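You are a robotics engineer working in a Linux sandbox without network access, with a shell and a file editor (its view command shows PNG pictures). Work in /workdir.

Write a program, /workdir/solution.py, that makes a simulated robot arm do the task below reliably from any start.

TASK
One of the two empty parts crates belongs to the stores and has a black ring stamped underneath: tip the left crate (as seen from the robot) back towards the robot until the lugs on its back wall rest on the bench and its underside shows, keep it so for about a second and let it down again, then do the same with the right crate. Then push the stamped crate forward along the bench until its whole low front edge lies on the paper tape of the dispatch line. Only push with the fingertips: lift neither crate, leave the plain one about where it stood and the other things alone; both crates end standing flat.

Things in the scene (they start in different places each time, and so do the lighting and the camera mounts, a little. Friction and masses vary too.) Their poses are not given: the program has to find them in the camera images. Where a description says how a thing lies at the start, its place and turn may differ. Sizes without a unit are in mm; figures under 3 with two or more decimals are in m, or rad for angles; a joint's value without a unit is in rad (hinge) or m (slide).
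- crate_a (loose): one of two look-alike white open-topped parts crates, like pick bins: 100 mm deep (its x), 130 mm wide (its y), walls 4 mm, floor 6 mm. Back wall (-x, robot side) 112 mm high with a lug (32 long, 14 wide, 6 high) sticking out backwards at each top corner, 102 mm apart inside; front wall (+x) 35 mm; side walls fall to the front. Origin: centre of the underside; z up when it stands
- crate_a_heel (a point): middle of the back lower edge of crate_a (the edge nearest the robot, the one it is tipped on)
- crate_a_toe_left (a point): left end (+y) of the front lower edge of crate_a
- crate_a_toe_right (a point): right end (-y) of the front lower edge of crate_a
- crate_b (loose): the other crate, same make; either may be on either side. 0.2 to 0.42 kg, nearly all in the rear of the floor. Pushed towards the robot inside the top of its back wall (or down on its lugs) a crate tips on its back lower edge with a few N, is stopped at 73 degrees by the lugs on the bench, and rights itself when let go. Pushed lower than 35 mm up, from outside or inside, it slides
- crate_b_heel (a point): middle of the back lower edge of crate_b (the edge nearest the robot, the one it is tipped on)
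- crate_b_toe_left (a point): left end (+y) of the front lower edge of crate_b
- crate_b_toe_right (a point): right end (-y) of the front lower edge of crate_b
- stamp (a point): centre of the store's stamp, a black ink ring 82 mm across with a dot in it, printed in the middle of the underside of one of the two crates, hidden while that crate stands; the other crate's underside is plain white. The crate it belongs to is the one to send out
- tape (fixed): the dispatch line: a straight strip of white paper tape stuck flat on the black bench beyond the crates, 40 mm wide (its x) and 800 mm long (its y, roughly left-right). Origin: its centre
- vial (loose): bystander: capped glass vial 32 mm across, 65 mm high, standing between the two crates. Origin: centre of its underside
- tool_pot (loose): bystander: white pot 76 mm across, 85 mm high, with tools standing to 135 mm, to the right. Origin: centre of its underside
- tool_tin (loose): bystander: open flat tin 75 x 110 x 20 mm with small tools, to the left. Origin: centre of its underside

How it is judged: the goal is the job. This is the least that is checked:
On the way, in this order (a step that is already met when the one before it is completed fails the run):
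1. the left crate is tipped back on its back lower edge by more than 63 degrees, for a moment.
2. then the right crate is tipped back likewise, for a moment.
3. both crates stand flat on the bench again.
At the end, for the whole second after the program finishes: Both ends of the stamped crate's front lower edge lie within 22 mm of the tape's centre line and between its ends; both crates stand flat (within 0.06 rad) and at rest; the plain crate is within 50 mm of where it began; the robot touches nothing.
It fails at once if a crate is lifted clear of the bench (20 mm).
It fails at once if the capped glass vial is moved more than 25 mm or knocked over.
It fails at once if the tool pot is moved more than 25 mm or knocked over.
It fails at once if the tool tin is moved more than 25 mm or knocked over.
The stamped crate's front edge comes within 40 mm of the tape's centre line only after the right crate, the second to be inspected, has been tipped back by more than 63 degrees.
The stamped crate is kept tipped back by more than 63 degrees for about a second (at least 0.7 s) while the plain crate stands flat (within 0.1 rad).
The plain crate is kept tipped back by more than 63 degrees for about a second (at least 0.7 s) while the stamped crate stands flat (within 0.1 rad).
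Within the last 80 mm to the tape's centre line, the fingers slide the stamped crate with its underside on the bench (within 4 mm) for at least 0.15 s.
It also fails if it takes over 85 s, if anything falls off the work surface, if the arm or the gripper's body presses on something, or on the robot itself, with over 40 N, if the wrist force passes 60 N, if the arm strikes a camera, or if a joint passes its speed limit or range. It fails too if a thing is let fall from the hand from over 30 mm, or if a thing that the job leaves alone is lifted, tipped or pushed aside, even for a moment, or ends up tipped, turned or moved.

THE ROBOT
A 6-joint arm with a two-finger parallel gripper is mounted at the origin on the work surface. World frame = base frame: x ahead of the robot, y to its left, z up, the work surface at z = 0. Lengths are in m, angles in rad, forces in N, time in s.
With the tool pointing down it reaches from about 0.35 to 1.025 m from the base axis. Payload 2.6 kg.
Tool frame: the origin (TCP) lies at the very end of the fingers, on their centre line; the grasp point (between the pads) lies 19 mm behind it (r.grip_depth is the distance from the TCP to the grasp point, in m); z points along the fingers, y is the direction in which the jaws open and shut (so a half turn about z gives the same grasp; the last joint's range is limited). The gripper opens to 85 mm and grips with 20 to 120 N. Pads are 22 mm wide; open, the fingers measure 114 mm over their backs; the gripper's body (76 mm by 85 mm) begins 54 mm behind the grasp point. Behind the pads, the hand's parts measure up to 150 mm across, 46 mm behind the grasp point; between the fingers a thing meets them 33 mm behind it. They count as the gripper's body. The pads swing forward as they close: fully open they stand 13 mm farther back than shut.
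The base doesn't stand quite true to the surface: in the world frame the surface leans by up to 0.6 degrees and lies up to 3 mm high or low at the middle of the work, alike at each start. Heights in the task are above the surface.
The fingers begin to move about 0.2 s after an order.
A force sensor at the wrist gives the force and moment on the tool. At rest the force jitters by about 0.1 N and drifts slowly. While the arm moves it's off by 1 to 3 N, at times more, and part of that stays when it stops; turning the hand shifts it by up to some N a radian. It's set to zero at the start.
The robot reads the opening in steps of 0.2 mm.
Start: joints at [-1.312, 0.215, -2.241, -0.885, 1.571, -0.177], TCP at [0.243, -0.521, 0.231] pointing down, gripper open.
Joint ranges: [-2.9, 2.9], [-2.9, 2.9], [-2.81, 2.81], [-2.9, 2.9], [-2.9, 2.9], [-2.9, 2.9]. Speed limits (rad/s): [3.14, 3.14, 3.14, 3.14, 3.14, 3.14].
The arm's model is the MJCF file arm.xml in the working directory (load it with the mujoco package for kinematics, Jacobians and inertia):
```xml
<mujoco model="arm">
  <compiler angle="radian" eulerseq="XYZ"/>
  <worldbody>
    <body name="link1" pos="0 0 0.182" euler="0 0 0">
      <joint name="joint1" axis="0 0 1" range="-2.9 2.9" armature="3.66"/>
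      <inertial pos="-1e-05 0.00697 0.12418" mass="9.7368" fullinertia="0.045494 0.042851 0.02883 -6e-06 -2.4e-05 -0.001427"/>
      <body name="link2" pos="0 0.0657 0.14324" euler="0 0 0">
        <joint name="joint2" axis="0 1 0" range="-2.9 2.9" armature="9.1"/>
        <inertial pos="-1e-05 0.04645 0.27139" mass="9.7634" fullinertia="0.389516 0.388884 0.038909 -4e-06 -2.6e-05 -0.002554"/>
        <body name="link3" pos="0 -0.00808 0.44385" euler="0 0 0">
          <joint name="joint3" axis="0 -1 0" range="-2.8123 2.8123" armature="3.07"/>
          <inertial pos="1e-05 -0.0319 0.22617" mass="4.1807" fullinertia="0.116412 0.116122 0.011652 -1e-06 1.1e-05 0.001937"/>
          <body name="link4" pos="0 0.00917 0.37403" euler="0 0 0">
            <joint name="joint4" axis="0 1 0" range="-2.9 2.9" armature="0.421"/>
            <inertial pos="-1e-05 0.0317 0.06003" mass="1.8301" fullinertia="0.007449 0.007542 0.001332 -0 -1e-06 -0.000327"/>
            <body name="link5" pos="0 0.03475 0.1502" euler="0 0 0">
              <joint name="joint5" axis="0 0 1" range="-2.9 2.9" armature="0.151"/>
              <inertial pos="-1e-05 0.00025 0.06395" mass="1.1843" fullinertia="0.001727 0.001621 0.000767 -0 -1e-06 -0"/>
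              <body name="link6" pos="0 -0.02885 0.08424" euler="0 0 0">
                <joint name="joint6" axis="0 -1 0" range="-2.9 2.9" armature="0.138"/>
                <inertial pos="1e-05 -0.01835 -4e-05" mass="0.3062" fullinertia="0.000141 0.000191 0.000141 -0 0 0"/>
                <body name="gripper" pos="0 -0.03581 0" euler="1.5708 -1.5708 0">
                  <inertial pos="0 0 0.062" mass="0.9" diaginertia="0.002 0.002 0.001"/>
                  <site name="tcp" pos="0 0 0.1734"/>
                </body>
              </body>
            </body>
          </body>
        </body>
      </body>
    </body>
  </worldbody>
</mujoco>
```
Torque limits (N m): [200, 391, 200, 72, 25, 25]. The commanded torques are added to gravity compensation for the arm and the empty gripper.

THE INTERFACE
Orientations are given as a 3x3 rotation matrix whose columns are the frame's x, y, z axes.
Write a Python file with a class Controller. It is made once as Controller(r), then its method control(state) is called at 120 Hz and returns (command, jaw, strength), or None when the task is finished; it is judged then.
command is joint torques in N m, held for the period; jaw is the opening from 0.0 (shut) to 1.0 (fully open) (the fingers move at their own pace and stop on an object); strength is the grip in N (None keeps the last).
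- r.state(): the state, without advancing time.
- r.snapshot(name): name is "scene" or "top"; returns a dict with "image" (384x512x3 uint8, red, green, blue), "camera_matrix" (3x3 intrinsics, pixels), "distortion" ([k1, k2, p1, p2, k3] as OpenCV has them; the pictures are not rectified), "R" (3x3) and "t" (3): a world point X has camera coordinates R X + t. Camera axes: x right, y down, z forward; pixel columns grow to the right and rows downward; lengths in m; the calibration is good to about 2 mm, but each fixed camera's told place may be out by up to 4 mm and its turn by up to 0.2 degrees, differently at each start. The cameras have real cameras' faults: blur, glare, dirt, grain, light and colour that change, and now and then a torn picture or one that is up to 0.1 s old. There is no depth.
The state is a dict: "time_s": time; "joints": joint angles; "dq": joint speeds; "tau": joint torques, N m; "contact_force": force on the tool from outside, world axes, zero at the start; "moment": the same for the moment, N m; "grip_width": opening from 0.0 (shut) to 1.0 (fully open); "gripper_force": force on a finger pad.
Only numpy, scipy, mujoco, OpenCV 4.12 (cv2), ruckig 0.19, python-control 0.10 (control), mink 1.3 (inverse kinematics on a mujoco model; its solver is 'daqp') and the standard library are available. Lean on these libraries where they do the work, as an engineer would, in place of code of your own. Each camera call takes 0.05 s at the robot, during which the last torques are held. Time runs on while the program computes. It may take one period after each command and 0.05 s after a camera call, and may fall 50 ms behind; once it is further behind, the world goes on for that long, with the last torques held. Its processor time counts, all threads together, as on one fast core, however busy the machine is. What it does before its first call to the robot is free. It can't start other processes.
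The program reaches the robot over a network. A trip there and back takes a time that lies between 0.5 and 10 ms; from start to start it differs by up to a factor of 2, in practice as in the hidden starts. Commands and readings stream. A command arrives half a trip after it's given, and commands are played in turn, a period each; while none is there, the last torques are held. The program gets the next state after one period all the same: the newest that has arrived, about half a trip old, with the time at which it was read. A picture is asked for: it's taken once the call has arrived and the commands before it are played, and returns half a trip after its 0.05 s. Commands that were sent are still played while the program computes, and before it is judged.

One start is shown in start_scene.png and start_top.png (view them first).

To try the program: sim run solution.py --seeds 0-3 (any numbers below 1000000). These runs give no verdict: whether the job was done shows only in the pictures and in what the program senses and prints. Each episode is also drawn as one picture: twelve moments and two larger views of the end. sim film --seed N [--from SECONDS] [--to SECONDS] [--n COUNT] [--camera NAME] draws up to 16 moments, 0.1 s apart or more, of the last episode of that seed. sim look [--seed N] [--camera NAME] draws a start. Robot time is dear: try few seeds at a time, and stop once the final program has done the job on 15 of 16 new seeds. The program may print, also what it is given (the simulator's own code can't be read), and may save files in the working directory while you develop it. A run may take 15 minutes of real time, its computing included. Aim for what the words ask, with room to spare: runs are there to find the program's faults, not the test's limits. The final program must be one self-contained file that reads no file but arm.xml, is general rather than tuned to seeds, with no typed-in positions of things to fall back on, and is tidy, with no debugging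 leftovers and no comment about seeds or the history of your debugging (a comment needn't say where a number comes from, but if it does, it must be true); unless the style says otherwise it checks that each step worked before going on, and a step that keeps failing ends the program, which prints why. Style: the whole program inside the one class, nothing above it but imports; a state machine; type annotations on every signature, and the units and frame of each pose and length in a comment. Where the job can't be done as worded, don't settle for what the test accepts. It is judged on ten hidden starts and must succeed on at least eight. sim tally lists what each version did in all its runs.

View /workdir/start_scene.png

View /workdir/start_top.png

```bash
cd /workdir; ls -la; cat arm.xml; sim --help; nproc; python -V
```

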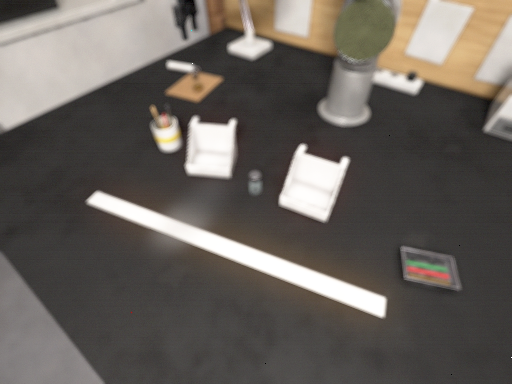

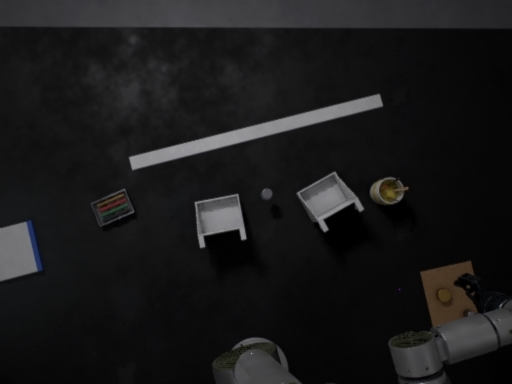

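```text
total 460
drwxr-xr-x  3 agent agent   4096 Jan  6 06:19 .
drwxr-xr-x 23 root  root    4096 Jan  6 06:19 ..
-rw-r--r--  1 agent agent   2092 Jan  1  1970 arm.xml
drwxr-xr-x  2 agent agent   4096 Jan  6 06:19 pics
-rw-r--r--  1 agent agent 275138 Jan  1  1970 start_scene.png
-rw-r--r--  1 agent agent 173241 Jan  1  1970 start_top.png
<mujoco model="arm">
  <compiler angle="radian" eulerseq="XYZ"/>
  <worldbody>
    <body name="link1" pos="0 0 0.182" euler="0 0 0">
      <joint name="joint1" axis="0 0 1" range="-2.9 2.9" armature="3.66"/>
      <inertial pos="-1e-05 0.00697 0.12418" mass="9.7368" fullinertia="0.045494 0.042851 0.02883 -6e-06 -2.4e-05 -0.001427"/>
      <body name="link2" pos="0 0.0657 0.14324" euler="0 0 0">
        <joint name="joint2" axis="0 1 0" range="-2.9 2.9" armature="9.1"/>
        <inertial pos="-1e-05 0.04645 0.27139" mass="9.7634" fullinertia="0.389516 0.388884 0.038909 -4e-06 -2.6e-05 -0.002554"/>
        <body name="link3" pos="0 -0.00808 0.44385" euler="0 0 0">
          <joint name="joint3" axis="0 -1 0" range="-2.8123 2.8123" armature="3.07"/>
          <inertial pos="1e-05 -0.0319 0.22617" mass="4.1807" fullinertia="0.116412 0.116122 0.011652 -1e-06 1.1e-05 0.001937"/>
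          <body name="link4" pos="0 0.00917 0.37403" euler="0 0 0">
            <joint name="joint4" axis="0 1 0" range="-2.9 2.9" armature="0.421"/>
            <inertial pos="-1e-05 0.0317 0.06003" mass="1.8301" fullinertia="0.007449 0.007542 0.001332 -0 -1e-06 -0.000327"/>
            <body name="link5" pos="0 0.03475 0.1502" euler="0 0 0">
              <joint name="joint5" axis="0 0 1" range="-2.9 2.9" armature="0.151"/>
              <inertial pos="-1e-05 0.00025 0.06395" mass="1.1843" fullinertia="0.001727 0.001621 0.000767 -0 -1e-06 -0"/>
              <body name="link6" pos="0 -0.02885 0.08424" euler="0 0 0">
                <joint name="joint6" axis="0 -1 0" range="-2.9 2.9" armature="0.138"/>
                <inertial pos="1e-05 -0.01835 -4e-05" mass="0.3062" fullinertia="0.000141 0.000191 0.000141 -0 0 0"/>
                <body name="gripper" pos="0 -0.03581 0" euler="1.5708 -1.5708 0">
                  <inertial pos="0 0 0.062" mass="0.9" diaginertia="0.002 0.002 0.001"/>
                  <site name="tcp" pos="0 0 0.1734"/>
                </body>
              </body>
            </body>
          </body>
        </body>
      </body>
    </body>
  </worldbody>
</mujoco>usage: sim [-h] {run,look,film,tally} ...

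positional arguments:
  {run,look,film,tally}

options:
  -h, --help            show this help message and exit
4
Python 3.13.15
```

```bash
cd /workdir; sim run --help; sim look --help; sim film --help; sim tally; ls pics
mkdir -p data
cat > grab.py <<'E'
import numpy as np, pickle, time, os
class Controller:
    def __init__(s,r):
        s.r=r; d={'top':[], 'scene':[]}
        st=r.state(); print(st); print([a for a in dir(r) if not a.startswith('_')], r.grip_depth)
        for i in range(4):
            for n in d: d[n].append(r.snapshot(n))
        print(r.state())
        k=len(os.listdir('data'))
        pickle.dump(d,open(f'data/g{time.time():.3f}.pkl','wb'))
        for n in d: print(n,{k:v for k,v in d[n][0].items() if k!='image'})
    def control(s,st): return None
E
sim run grab.py --seeds 0-1; ls data pics
```

```text
usage: sim run [-h] [--seeds SEEDS] [--film] program

positional arguments:
  program

options:
  -h, --help     show this help message and exit
  --seeds SEEDS
  --film
usage: sim look [-h] [--seed SEED] [--camera CAMERA]

options:
  -h, --help       show this help message and exit
  --seed SEED
  --camera CAMERA
usage: sim film [-h] [--seed SEED] [--from START] [--to STOP] [--n N]
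                [--camera CAMERA]

options:
  -h, --help       show this help message and exit
  --seed SEED
  --from START
  --to STOP
  --n N
  --camera CAMERA
no runs yet
seed 0: ran (1.72 s)
  peaks (forces smoothed over 0.04 s; joint_speed as a share of its limit): {'wrist_N': 0.86, 'joint_speed': 0.01}
  printed:
    {'time_s': 0.0, 'joints': array([-1.31142711,  0.2208511 , -2.24647862, -0.8815794 ,  1.5708139 ,
           -0.17752477]), 'dq': array([ 3.80900350e-04, -2.20282938e-04, -7.69492226e-04, -3.18682758e-04,
           -6.34210497e-04, -2.54051837e-05]), 'tau': array([-9.80054619e-02, -3.43939756e+01,  2.16226560e+01, -5.63964761e+00,
           -4.66975100e-04,  1.99435784e-03]), 'contact_force': array([0., 0., 0.]), 'moment': array([-5.02848852e-05, -7.07524400e-04,  4.27988868e-04]), 'gripper_force': 0.0, 'grip_width': 0.9987470725995315}
    ['Unreachable', 'grip_depth', 'snapshot', 'state'] 0.0187
    {'time_s': 0.425, 'joints': array([-1.31147367,  0.22102784, -2.24661754, -0.88143155,  1.57079527,
           -0.17750639]), 'dq': array([ 0.00028782, -0.00013069, -0.00011858,  0.00032123, -0.00030292,
           -0.00050368]), 'tau': array([-9.20605918e-02, -3.52071149e+01,  2.19187372e+01, -6.33769235e+00,
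           -5.38988463e-03, -4.53158791e-03]), 'contact_force': array([-0.19470603,  0.06541856, -0.34069576]), 'moment': array([0.01559611, 0.01415687, 0.00513659]), 'gripper_force': 0.0, 'grip_width': 0.9987470725995315}
    top {'camera_matrix': array([[428.224,   0.   , 255.5  ],
           [  0.   , 428.224, 191.5  ],
           [  0.   ,   0.   ,   1.   ]]), 'distortion': array([0., 0., 0., 0., 0.]), 'R': array([[-0.00592922, -0.99997112, -0.00475448],
           [-0.99606234,  0.00632649, -0.08842959],
           [ 0.08845712,  0.00421144, -0.99607108]]), 't': array([0.00731985, 0.55139671, 1.26205291])}
    scene {'camera_matrix': array([[264.21333333,   0.        , 255.5       ],
           [  0.        , 264.21333333, 191.5       ],
           [  0.        ,   0.        ,   1.        ]]), 'distortion': array([-0.0033,  0.0014,  0.    ,  0.    ,  0.    ]), 'R': array([[-0.56367035,  0.82590354,  0.01261217],
           [ 0.66553952,  0.46316111, -0.58526825],
           [-0.48921659, -0.32150446, -0.81074164]]), 't': array([ 0.28807089, -0.35168688,  1.00101768])}
seed 1: ran (1.74 s)
  peaks (forces smoothed over 0.04 s; joint_speed as a share of its limit): {'wrist_N': 0.85, 'joint_speed': 0.01}
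  printed:
    {'time_s': 0.0, 'joints': array([-1.31141565,  0.22086161, -2.24649461, -0.88159081,  1.57081714,
           -0.17749444]), 'dq': array([-1.43209230e-04,  1.49177763e-04, -6.57708688e-04, -3.47925949e-05,
            8.24222864e-04,  6.35900746e-04]), 'tau': array([-9.68901001e-02, -3.44007202e+01,  2.16252016e+01, -5.63888378e+00,
            5.21666066e-03,  4.72668933e-03]), 'contact_force': array([0., 0., 0.]), 'moment': array([0.00820061, 0.00546676, 0.00309008]), 'gripper_force': 0.0, 'grip_width': 0.9987470725995315}
    ['Unreachable', 'grip_depth', 'snapshot', 'state'] 0.0187
    {'time_s': 0.4417, 'joints': array([-1.31146259,  0.22103159, -2.24663704, -0.88146609,  1.5707992 ,
           -0.17750587]), 'dq': array([ 3.82289691e-04, -3.87851374e-04,  7.25079017e-05,  3.73438090e-04,
           -1.59933302e-04, -5.41349072e-04]), 'tau': array([-9.98001453e-02, -3.52121459e+01,  2.19165198e+01, -6.33135218e+00,
            9.37042663e-03,  3.11840023e-03]), 'contact_force': array([-0.15134103,  0.0312887 , -0.37790837]), 'moment': array([0.01161536, 0.00659748, 0.00139559]), 'gripper_force': 0.0, 'grip_width': 0.9987470725995315}
    top {'camera_matrix': array([[428.224,   0.   , 255.5  ],
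           [  0.   , 428.224, 191.5  ],
           [  0.   ,   0.   ,   1.   ]]), 'distortion': array([0., 0., 0., 0., 0.]), 'R': array([[-0.02018723, -0.99976085, -0.00840894],
           [-0.99510253,  0.02090577, -0.09661213],
           [ 0.09676482,  0.00641743, -0.99528659]]), 't': array([0.02788714, 0.54876746, 1.28141967])}
    scene {'camera_matrix': array([[264.21333333,   0.        , 255.5       ],
           [  0.        , 264.21333333, 191.5       ],
           [  0.        ,   0.        ,   1.        ]]), 'distortion': array([-0.0033,  0.0014,  0.    ,  0.    ,  0.    ]), 'R': array([[-0.5034793 ,  0.86392327,  0.01204868],
           [ 0.69094606,  0.41096557, -0.59472754],
           [-0.51875056, -0.29110802, -0.80383704]]), 't': array([ 0.24585883, -0.36973224,  0.98073076])}
2 run
data:
g1799216434.752.pkl
g1799216434.915.pkl

pics:
```

```bash
cd /workdir; sim run grab.py --seeds 2-11 | grep seed; ls data pics; sim look --seed 3; sim look --seed 3 --camera foo; ls . pics
cat > mont.py <<'E'
import pickle,glob,cv2,numpy as np
fs=sorted(glob.glob('data/g*.pkl'))
D=[pickle.load(open(f,'rb')) for f in fs]
for n in ('top','scene'):
    im=[d[n][0]['image'][:,:,::-1] for d in D]
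    cv2.imwrite(f'm_{n}.png',np.vstack([np.hstack(im[i:i+4]) for i in range(0,12,4)]))
    for d in D: print(n,(-d[n][0]['R'].T@d[n][0]['t']).round(3))
E
python mont.py
```

View /workdir/m_top.png

View /workdir/m_scene.png

```text
seed 2: ran (1.73 s)
seed 3: ran (1.73 s)
seed 4: ran (1.73 s)
seed 5: ran (1.73 s)
seed 6: ran (1.72 s)
seed 7: ran (1.73 s)
seed 8: ran (1.72 s)
seed 9: ran (1.73 s)
seed 10: ran (1.73 s)
seed 11: ran (1.73 s)
data:
g1799216434.752.pkl
g1799216434.915.pkl
g1799216466.859.pkl
g1799216467.423.pkl
g1799216467.530.pkl
g1799216468.018.pkl
g1799216477.630.pkl
g1799216479.026.pkl
g1799216482.317.pkl
g1799216482.321.pkl
g1799216488.925.pkl
g1799216489.617.pkl

pics:
picture: /workdir/pics/look_1.png
.:
arm.xml
data
grab.py
pics
start_scene.png
start_top.png

pics:
look_1.png
top [ 4.380e-01 -1.000e-03  1.306e+00]
top [0.423 0.008 1.329]
top [0.432 0.026 1.332]
top [0.446 0.009 1.333]
top [0.432 0.021 1.32 ]
top [ 0.423 -0.005  1.333]
top [ 0.46  -0.006  1.321]
top [ 0.42  -0.     1.312]
top [0.431 0.007 1.332]
top [0.454 0.018 1.323]
top [0.458 0.    1.338]
top [4.300e-01 1.000e-03 1.338e+00]
scene [0.886 0.247 0.602]
scene [0.888 0.225 0.565]
scene [0.906 0.251 0.59 ]
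scene [0.905 0.236 0.591]
scene [0.892 0.233 0.589]
scene [0.902 0.261 0.589]
scene [0.887 0.239 0.595]
scene [0.881 0.228 0.564]
scene [0.895 0.253 0.576]
scene [0.918 0.245 0.564]
scene [0.889 0.25  0.587]
scene [0.881 0.263 0.589]
refused: cameras: scene, top
```

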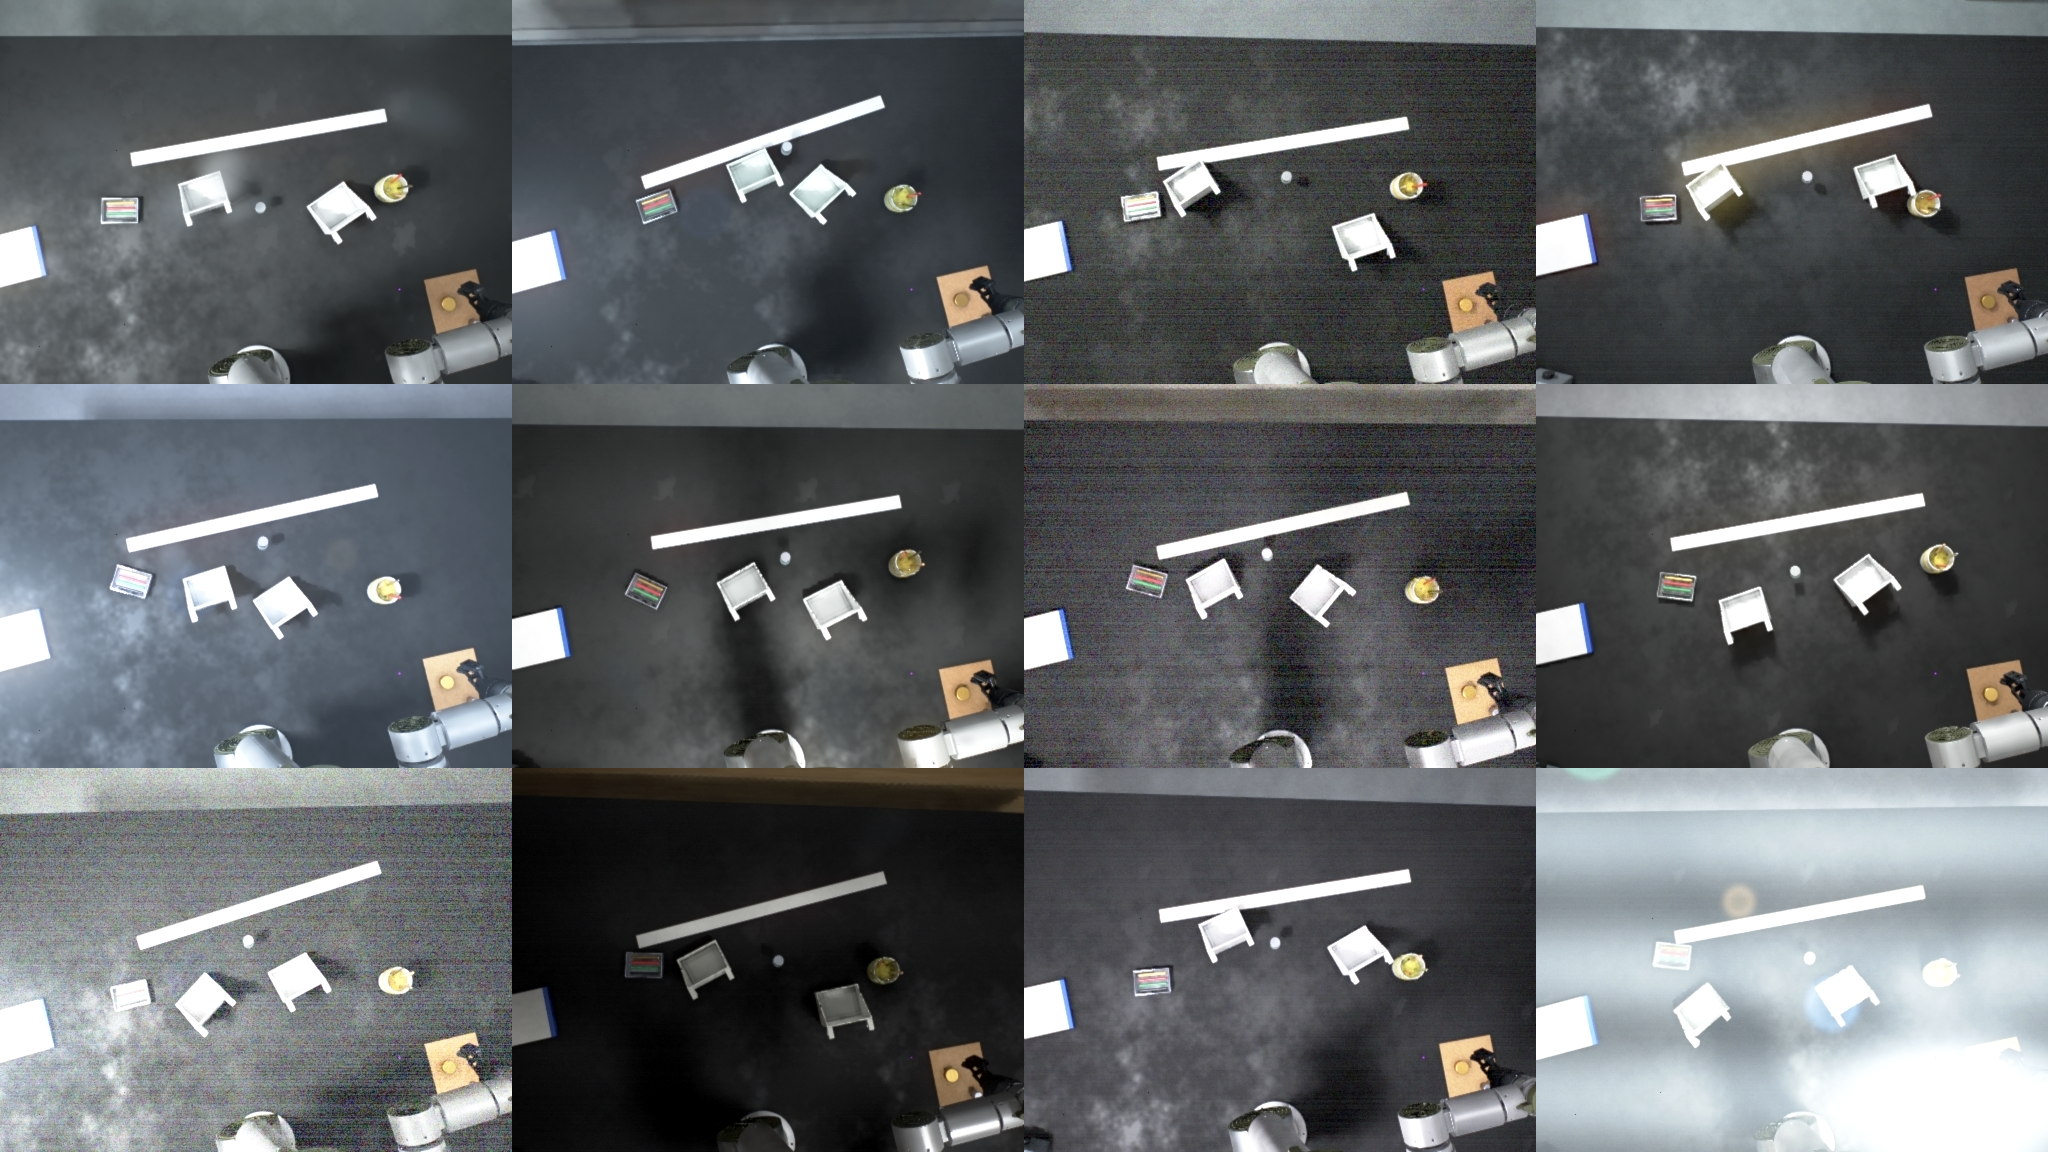

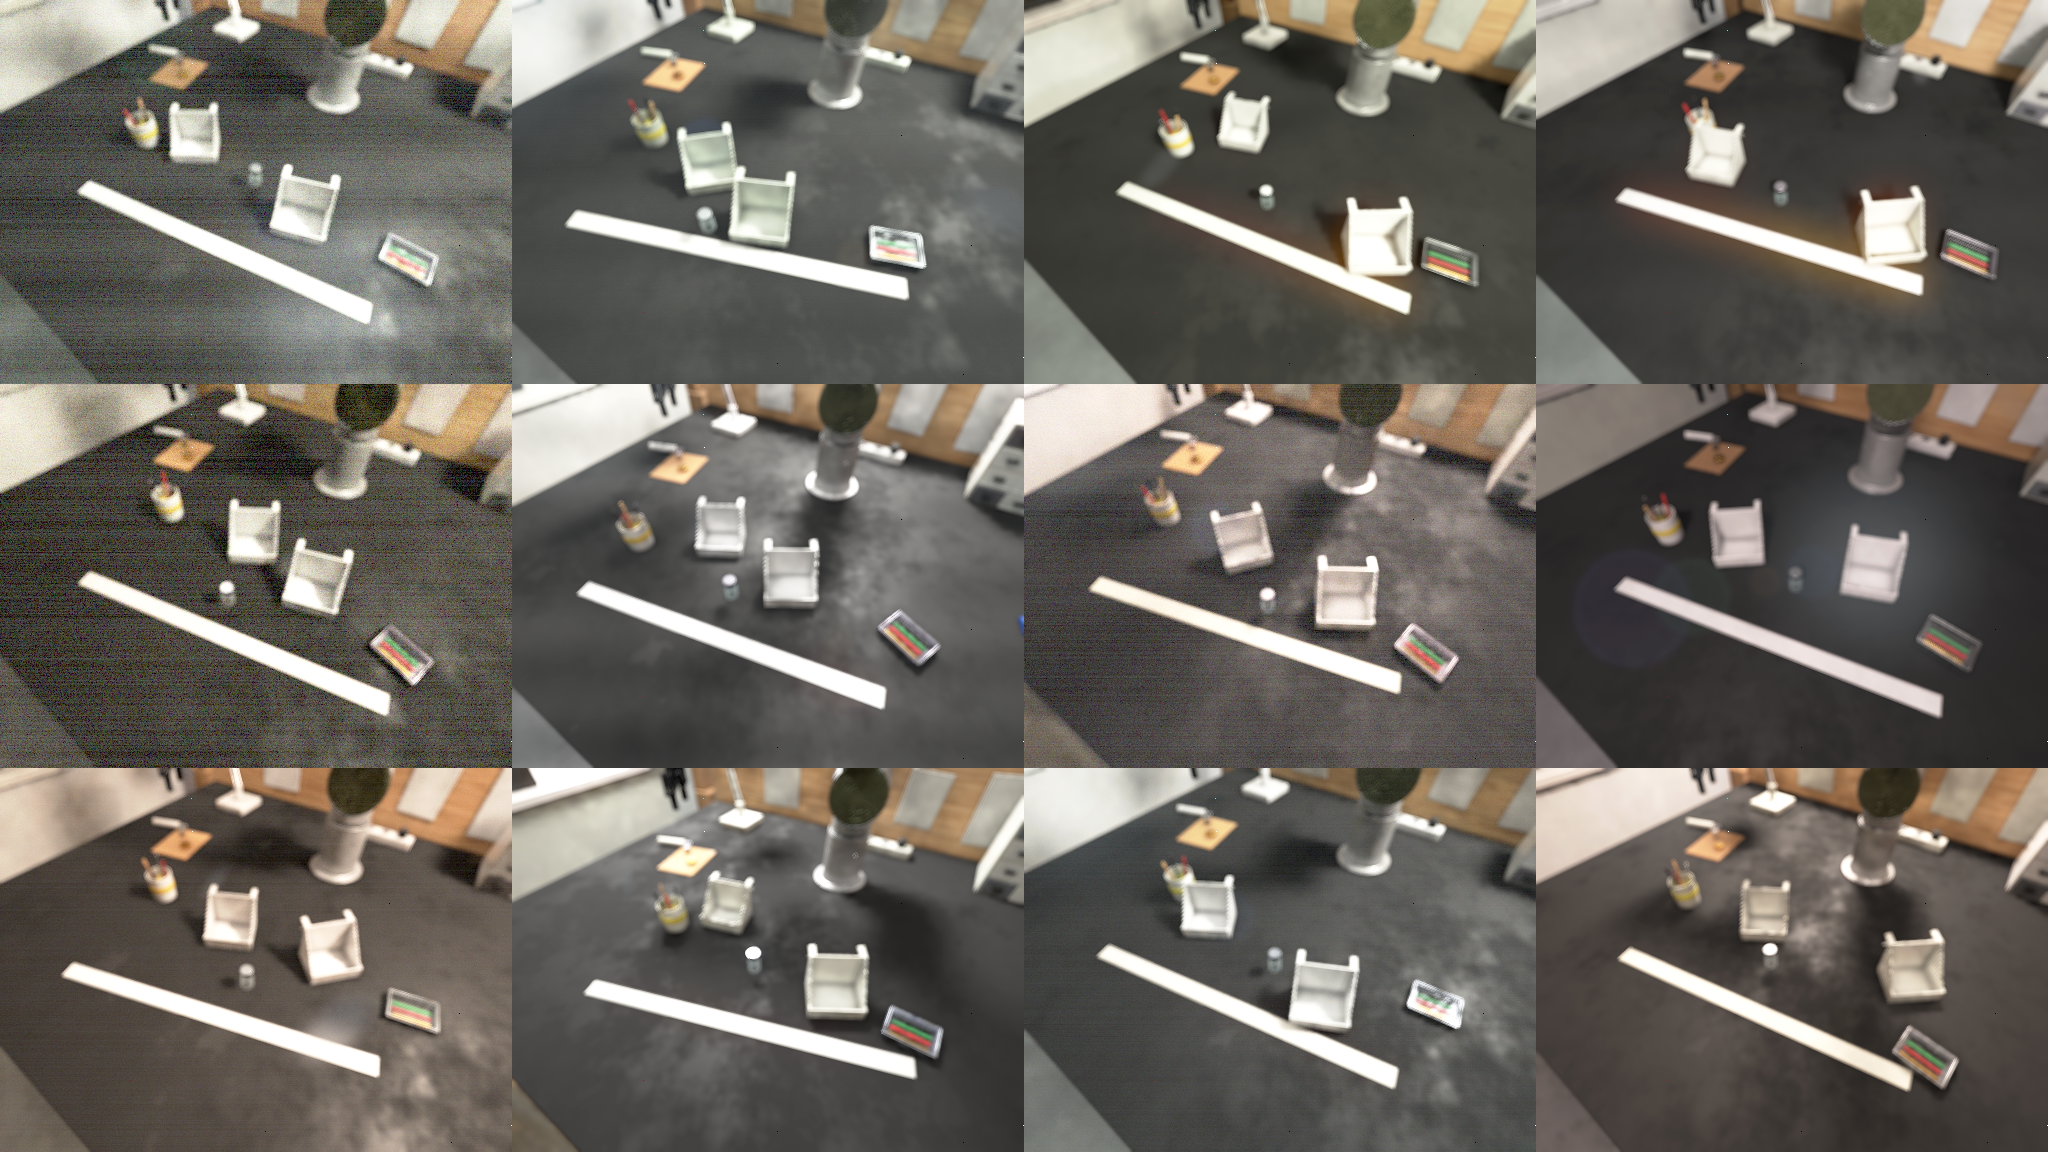

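```bash
cd /workdir; cat > zoom.py <<'E'
import pickle,glob,cv2,numpy as np
fs=sorted(glob.glob('data/g*.pkl'))
D=[pickle.load(open(f,'rb')) for f in fs]
rows=[]
for i in (1,3,9):
    a=np.mean([s['image'] for s in D[i]['top']],0)[90:270,110:430,::-1]
    a=a/np.percentile(a,99.5)*255
    b=np.mean([s['image'] for s in D[i]['scene']],0)[90:290,110:430,::-1]
    rows.append(np.hstack([cv2.resize(a,(960,540),interpolation=cv2.INTER_CUBIC),cv2.resize(b,(864,540),interpolation=cv2.INTER_CUBIC)]))
cv2.imwrite('z.png',np.vstack(rows).clip(0,255).astype('uint8'))
cv2.imwrite('z2.png',np.vstack([np.hstack([s['image'][:,:,::-1] for s in D[i][n]]) for i,n in ((11,'top'),(8,'top'),(0,'scene'))]))
E
python zoom.py
```

View /workdir/z.png

View /workdir/z2.png

View /workdir/pics/look_1.png

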